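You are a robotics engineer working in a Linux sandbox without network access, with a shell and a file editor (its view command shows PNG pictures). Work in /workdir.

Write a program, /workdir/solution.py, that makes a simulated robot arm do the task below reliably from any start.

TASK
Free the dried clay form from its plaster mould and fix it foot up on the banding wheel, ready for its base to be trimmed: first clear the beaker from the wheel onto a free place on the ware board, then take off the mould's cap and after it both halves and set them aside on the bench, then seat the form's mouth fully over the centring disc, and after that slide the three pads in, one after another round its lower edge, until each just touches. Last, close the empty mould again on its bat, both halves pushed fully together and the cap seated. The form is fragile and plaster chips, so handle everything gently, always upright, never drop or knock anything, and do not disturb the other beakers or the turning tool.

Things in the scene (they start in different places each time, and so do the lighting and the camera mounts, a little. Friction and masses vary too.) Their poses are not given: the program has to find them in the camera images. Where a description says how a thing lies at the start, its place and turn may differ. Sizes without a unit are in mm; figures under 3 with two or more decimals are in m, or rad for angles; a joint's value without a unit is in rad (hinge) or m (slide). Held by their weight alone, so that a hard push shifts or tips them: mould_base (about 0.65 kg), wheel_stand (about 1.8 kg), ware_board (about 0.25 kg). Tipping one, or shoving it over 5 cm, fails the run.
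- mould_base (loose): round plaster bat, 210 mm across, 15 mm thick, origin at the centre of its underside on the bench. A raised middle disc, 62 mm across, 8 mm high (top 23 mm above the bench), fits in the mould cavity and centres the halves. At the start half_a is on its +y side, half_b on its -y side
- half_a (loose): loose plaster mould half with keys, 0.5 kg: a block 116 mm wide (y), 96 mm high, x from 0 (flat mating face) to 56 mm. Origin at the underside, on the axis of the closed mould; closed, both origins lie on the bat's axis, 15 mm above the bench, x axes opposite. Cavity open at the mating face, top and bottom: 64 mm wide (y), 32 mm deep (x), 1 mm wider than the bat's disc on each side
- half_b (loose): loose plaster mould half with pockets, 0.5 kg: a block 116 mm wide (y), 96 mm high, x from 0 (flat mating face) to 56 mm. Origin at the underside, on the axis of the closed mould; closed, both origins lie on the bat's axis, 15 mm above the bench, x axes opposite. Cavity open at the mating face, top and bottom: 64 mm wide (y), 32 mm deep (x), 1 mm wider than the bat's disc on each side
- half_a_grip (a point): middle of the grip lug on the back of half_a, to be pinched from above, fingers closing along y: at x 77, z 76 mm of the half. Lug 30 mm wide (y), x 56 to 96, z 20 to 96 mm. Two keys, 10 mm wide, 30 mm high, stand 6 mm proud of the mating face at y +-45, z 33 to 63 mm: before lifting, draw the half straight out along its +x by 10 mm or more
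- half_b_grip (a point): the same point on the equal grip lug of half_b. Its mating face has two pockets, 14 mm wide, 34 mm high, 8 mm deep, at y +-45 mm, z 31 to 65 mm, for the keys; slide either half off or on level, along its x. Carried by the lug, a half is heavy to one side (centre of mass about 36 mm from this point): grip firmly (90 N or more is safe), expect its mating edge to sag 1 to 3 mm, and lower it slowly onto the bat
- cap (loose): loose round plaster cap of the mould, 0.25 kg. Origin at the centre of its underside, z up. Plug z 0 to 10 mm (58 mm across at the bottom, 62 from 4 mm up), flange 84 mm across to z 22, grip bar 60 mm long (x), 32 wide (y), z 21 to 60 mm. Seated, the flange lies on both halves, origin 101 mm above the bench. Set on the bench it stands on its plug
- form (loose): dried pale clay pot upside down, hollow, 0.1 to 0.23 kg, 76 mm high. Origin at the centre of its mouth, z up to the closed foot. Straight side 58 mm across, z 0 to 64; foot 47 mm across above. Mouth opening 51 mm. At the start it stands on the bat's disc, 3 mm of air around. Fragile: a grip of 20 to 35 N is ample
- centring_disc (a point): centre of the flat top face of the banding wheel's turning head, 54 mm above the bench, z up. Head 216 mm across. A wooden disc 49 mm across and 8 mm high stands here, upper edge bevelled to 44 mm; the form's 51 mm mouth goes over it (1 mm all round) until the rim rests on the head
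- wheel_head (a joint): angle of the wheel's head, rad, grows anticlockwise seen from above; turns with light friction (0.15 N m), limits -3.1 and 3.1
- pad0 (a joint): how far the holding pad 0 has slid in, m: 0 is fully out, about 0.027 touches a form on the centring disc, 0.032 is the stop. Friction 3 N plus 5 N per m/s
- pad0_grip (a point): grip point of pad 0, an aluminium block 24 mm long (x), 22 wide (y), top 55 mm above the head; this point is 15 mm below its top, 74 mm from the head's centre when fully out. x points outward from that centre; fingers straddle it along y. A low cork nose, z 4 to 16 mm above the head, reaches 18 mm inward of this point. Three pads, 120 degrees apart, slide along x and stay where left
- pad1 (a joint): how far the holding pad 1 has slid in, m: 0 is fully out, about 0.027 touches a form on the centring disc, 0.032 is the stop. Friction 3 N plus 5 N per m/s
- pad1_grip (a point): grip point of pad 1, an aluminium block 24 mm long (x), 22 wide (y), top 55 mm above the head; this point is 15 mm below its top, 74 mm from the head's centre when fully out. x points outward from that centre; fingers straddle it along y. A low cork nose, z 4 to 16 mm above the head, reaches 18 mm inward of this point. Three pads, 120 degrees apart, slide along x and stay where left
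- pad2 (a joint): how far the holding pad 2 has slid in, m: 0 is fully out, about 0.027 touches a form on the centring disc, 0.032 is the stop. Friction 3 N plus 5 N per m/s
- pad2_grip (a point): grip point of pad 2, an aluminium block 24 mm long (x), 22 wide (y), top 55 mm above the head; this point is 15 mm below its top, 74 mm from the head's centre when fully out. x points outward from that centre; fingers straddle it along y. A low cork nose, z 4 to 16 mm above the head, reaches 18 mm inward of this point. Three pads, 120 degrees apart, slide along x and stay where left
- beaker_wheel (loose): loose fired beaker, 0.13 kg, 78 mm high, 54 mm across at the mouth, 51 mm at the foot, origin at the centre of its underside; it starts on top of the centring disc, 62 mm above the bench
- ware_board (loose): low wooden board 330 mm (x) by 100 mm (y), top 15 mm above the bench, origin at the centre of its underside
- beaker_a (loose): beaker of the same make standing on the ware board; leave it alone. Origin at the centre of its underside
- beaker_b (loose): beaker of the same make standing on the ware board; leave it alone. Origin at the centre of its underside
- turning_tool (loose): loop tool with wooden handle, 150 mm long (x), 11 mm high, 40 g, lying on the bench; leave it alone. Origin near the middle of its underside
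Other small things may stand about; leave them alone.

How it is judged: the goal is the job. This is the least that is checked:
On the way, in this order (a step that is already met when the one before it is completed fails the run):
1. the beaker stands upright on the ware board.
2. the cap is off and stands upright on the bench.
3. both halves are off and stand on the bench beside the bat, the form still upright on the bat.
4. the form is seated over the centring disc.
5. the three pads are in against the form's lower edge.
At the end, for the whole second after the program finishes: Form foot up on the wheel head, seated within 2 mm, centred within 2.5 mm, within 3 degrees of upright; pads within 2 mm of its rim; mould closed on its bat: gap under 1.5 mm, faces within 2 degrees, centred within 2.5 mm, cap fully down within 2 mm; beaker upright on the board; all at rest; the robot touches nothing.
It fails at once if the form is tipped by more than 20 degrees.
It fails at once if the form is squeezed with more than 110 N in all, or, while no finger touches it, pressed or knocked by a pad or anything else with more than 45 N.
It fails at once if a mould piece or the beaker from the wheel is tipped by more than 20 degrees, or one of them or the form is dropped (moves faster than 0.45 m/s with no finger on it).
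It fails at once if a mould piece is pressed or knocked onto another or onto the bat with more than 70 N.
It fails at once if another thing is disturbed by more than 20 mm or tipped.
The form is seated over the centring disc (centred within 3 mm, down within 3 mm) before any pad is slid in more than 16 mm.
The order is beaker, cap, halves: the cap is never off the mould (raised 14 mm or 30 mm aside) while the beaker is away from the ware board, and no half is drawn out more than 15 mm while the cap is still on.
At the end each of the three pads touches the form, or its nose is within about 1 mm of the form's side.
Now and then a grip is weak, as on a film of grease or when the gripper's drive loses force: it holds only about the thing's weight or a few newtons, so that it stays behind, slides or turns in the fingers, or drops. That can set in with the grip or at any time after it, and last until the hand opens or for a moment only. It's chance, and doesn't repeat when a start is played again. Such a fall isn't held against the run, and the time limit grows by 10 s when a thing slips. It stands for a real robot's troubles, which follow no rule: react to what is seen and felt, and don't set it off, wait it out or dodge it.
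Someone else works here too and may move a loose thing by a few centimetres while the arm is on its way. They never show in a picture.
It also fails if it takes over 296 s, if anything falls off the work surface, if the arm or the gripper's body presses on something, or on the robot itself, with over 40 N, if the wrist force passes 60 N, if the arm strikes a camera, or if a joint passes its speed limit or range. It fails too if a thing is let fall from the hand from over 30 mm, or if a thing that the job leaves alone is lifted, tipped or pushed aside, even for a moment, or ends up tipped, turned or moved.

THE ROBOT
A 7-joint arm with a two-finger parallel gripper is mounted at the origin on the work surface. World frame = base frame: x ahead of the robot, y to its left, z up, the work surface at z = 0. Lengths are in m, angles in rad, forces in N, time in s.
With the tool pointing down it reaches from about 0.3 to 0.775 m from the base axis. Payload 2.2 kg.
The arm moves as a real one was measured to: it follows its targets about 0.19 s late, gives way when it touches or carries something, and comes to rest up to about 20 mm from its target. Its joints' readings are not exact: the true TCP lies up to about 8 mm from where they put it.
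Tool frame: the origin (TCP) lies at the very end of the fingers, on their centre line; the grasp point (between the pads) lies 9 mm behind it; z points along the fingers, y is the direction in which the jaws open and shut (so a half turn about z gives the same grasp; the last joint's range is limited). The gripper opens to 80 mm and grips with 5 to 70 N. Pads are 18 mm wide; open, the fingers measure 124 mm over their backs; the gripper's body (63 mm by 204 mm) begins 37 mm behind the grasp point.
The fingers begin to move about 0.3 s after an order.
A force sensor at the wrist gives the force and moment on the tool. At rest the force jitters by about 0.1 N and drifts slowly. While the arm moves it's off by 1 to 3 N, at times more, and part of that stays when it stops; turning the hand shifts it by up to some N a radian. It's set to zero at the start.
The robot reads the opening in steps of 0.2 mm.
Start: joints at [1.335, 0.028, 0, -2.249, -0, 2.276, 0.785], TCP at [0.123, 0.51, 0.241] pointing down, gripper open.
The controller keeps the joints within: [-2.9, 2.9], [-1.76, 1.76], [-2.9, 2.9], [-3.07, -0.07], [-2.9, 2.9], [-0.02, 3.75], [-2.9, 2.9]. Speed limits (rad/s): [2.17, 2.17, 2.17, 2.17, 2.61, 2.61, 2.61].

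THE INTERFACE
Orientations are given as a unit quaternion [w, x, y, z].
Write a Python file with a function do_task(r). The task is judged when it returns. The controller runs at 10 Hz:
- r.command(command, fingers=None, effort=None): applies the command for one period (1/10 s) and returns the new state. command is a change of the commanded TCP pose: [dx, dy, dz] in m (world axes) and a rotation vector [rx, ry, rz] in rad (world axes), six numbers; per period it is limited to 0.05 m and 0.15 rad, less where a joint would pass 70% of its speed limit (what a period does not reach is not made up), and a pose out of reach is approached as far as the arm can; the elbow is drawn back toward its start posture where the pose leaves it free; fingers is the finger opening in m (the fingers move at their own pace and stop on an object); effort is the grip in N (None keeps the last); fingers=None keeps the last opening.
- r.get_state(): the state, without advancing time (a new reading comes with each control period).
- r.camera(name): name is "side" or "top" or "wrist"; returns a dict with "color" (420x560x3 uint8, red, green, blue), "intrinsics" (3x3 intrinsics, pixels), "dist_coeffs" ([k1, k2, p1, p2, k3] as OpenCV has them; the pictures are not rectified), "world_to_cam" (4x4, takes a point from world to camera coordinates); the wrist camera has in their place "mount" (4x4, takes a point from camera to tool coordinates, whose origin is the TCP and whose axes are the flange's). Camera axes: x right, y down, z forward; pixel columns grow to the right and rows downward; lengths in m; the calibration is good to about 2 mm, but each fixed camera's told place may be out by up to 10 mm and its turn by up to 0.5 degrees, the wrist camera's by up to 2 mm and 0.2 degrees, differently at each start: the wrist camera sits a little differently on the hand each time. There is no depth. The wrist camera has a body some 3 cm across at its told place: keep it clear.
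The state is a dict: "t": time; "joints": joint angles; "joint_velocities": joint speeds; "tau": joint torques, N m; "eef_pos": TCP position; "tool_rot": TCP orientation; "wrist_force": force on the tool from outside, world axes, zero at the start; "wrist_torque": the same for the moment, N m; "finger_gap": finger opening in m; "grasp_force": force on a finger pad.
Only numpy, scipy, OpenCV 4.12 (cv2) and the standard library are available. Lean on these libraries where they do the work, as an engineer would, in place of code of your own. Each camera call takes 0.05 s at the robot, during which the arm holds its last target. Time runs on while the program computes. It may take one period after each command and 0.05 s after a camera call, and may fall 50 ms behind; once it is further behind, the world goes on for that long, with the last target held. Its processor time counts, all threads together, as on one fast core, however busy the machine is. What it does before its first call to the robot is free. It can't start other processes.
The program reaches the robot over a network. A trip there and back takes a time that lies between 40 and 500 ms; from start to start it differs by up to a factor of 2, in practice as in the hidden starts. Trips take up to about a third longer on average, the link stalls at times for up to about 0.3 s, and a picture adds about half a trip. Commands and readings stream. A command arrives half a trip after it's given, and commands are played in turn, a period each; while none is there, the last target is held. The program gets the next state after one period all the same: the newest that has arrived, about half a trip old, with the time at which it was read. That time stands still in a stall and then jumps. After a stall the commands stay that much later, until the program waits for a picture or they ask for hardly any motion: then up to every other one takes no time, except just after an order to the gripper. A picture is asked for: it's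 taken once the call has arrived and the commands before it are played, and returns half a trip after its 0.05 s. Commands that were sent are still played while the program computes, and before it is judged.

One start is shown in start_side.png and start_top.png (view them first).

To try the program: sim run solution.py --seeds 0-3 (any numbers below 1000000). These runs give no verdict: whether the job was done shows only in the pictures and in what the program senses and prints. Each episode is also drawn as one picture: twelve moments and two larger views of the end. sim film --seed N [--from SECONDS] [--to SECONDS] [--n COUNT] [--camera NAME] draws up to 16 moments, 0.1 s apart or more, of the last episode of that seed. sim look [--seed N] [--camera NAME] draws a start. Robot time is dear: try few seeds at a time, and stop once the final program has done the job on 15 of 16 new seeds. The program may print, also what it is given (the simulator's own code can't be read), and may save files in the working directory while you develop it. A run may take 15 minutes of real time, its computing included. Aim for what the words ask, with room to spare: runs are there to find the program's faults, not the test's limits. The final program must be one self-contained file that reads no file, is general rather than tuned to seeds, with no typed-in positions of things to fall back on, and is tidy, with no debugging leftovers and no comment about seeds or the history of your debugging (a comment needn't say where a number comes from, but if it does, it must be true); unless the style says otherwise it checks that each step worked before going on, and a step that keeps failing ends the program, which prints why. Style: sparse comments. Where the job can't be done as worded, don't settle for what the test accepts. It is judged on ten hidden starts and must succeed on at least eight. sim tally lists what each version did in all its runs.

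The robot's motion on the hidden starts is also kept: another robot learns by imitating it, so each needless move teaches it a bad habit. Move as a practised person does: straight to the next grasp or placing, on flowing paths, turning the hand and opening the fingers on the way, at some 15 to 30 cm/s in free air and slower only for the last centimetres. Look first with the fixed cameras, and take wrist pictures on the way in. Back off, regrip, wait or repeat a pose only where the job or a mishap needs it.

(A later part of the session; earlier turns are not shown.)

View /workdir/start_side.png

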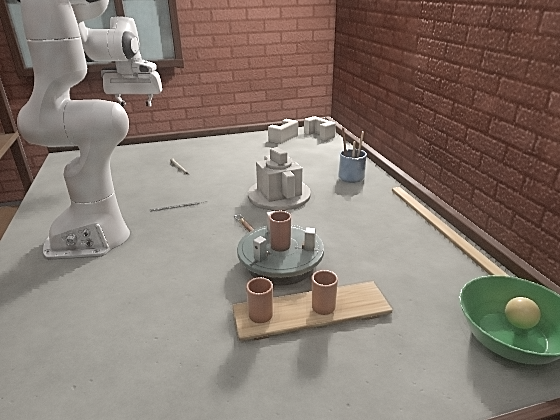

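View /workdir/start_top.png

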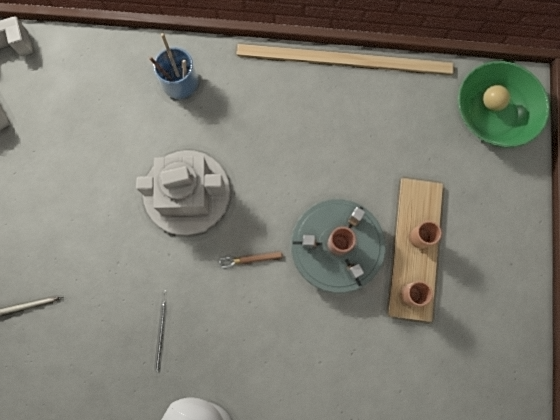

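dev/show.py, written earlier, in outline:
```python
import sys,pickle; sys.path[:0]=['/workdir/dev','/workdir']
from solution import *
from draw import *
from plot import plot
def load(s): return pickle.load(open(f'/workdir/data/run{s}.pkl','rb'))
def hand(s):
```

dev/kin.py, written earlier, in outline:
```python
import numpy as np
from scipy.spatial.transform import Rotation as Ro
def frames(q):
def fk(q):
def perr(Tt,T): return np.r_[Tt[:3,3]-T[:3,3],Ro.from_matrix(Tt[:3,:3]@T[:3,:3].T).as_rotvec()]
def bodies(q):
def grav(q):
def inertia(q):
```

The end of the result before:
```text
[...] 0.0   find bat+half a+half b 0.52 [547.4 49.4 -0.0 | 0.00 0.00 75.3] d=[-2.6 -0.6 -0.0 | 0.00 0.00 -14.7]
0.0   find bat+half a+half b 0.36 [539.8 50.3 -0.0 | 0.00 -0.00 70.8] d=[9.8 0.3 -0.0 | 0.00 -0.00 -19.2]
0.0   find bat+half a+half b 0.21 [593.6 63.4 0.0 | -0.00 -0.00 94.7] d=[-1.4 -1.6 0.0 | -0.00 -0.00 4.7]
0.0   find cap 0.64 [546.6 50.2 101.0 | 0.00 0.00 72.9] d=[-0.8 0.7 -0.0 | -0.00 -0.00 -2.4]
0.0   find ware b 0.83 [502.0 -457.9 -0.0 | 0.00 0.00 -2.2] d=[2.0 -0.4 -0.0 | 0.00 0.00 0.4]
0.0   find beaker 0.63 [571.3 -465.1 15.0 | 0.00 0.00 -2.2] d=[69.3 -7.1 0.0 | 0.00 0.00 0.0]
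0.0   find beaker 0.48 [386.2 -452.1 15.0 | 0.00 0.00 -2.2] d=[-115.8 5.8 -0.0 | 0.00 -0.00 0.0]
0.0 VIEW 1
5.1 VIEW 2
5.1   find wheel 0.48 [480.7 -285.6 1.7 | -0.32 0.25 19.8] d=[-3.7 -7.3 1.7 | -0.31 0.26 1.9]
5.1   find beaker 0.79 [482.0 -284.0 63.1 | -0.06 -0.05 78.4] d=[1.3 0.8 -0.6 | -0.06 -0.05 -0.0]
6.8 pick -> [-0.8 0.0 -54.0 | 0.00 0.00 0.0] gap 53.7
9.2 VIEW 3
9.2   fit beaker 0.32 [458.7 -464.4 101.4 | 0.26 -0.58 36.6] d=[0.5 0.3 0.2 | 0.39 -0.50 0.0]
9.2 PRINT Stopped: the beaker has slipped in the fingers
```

```bash
cd /workdir; python3 dev/show.py 0 v 2 3; python3 dev/show.py 0 p
```

View /tmp/m.png

View /tmp/p.png

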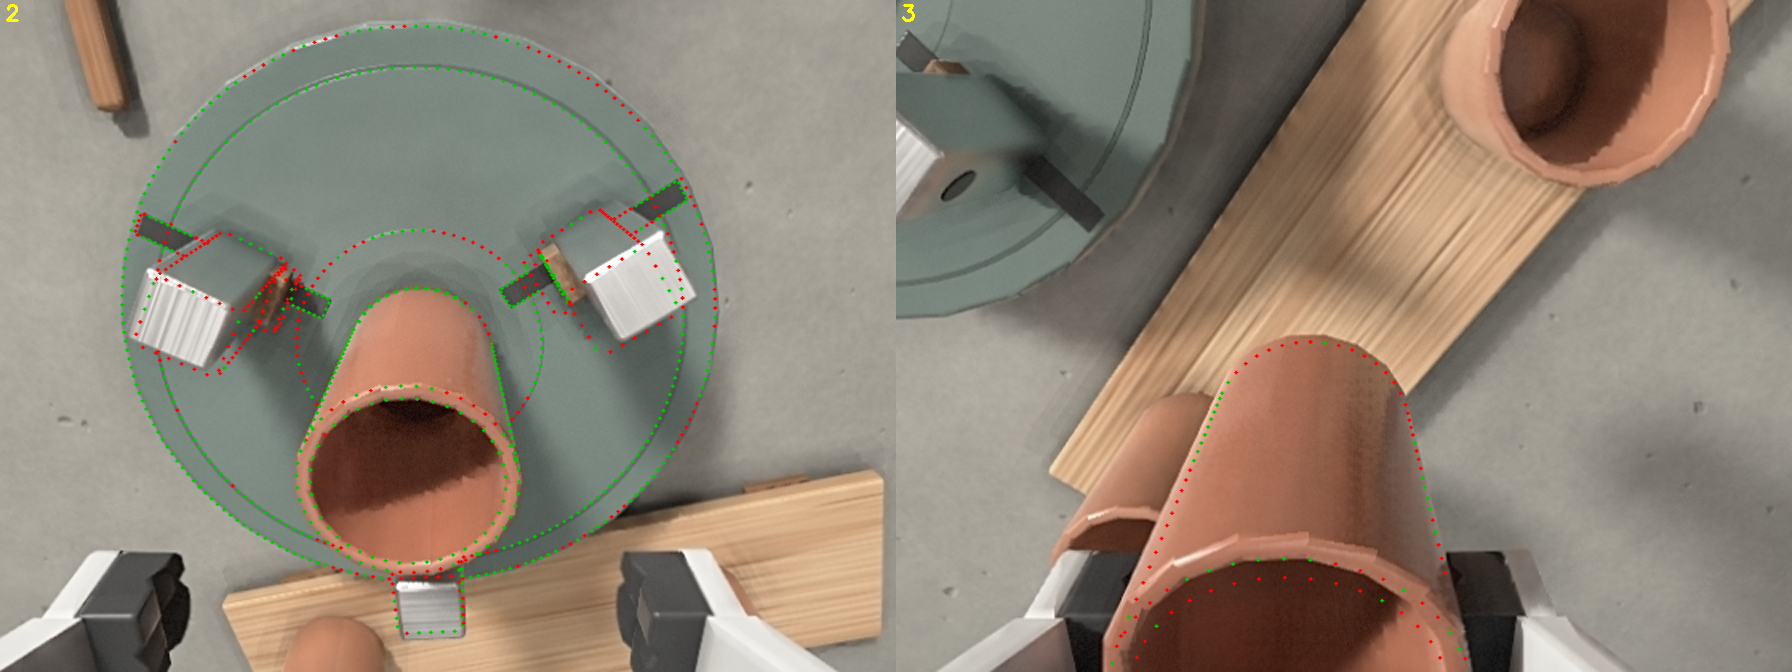

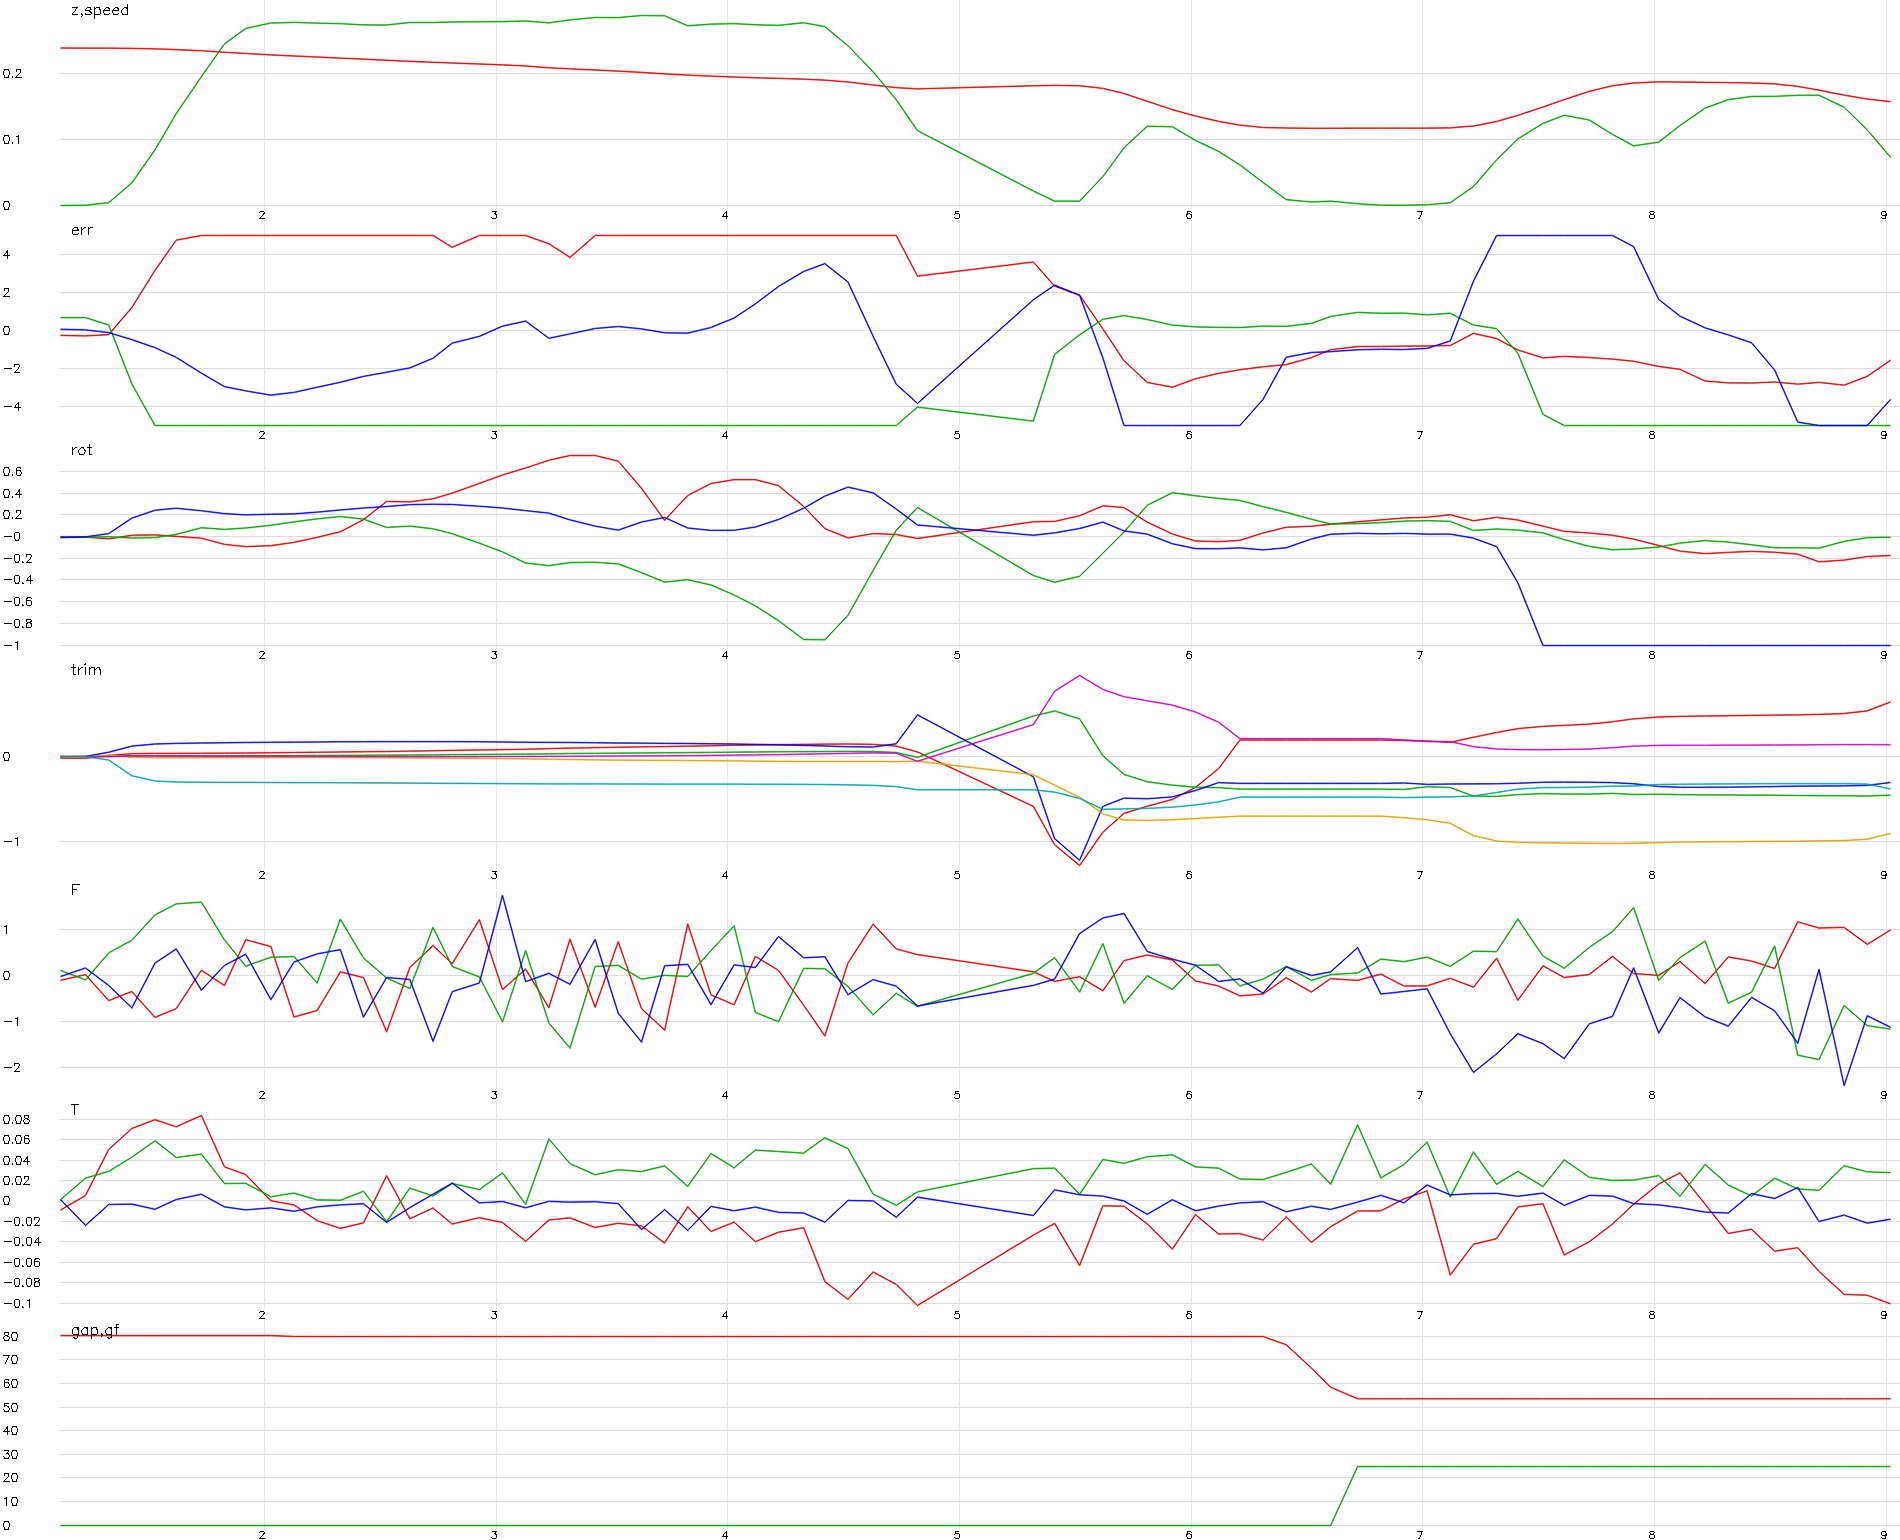

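```bash
cd /workdir; cat > dev/replay.py <<'E'
from show import *
import kin
def analyse(seed,t0=0,t1=999,fn='/tmp/p.png'):
    L=load(seed);K=L['ticks']
    t=np.array([k[2]['t'] for k in K]);q=np.array([k[2]['joints'] for k in K]);v=np.array([k[2]['joint_velocities'] for k in K])
    u=np.array([k[2]['tau']-kin.grav(k[2]['joints']) for k in K])
    qd=np.array([q[i]+np.linalg.solve(G[0],u[i]+G[1]@v[i]) for i in range(len(t)) for G in [kin.gains(*kin.fk(q[i]))]])
    return L,K,t,q,v,u,qd
if __name__=='__main__':
    L,K,t,q,v,u,qd=analyse(sys.argv[1])
    class R:
        def get_state(s): return dict(K[0][2],joints=q[0])
        def command(s,*a,**k): return K[0][2]
    arm=Arm(R());Q=[];QT=[];DR=[]
    for i,k in enumerate(K[:45]):
        arm.trim=k[1];arm.step(k[0],K[min(i+1,len(K)-1)][0]);Q.append(arm.q);QT.append(arm.q_target);DR.append(arm.drag)
    n=37;I=np.arange(n)-2.42;f=lambda A:np.array([np.interp(I,np.arange(len(A)),a) for a in np.array(A).T]).T
    xd=np.array([kinematics(a)[0][:3,3] for a in qd[:n]]);xm=np.array([kinematics(a)[0][:3,3] for a in f(QT)])
    x=np.array([kinematics(a)[0][:3,3] for a in q[:n]]);xr=np.array([kinematics(a)[0][:3,3] for a in f(Q)])
    plot(t[:n],[('qd err',qd[:n]-f(QT)),('xd err',(xd-xm)*1e3),('x err',(x-xr-(xd-xm))*1e3),('v',v[:n]),('vmodel',f(np.gradient(Q,axis=0)*10))],'/tmp/p.png',H=280)
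    for r in L['views'][2:]: print(r['t'],(kinematics(r['state']['joints'])[1]@r['state']['joint_velocities'])*1e3)
E
cd dev; python3 replay.py 0
```

View /tmp/p.png

```text
5.0583 [  0.85  -4.52   8.99  14.62 -21.04  14.75]
9.2417 [ 4.09 -1.09  0.63 -1.08 -1.79 -4.71]
```

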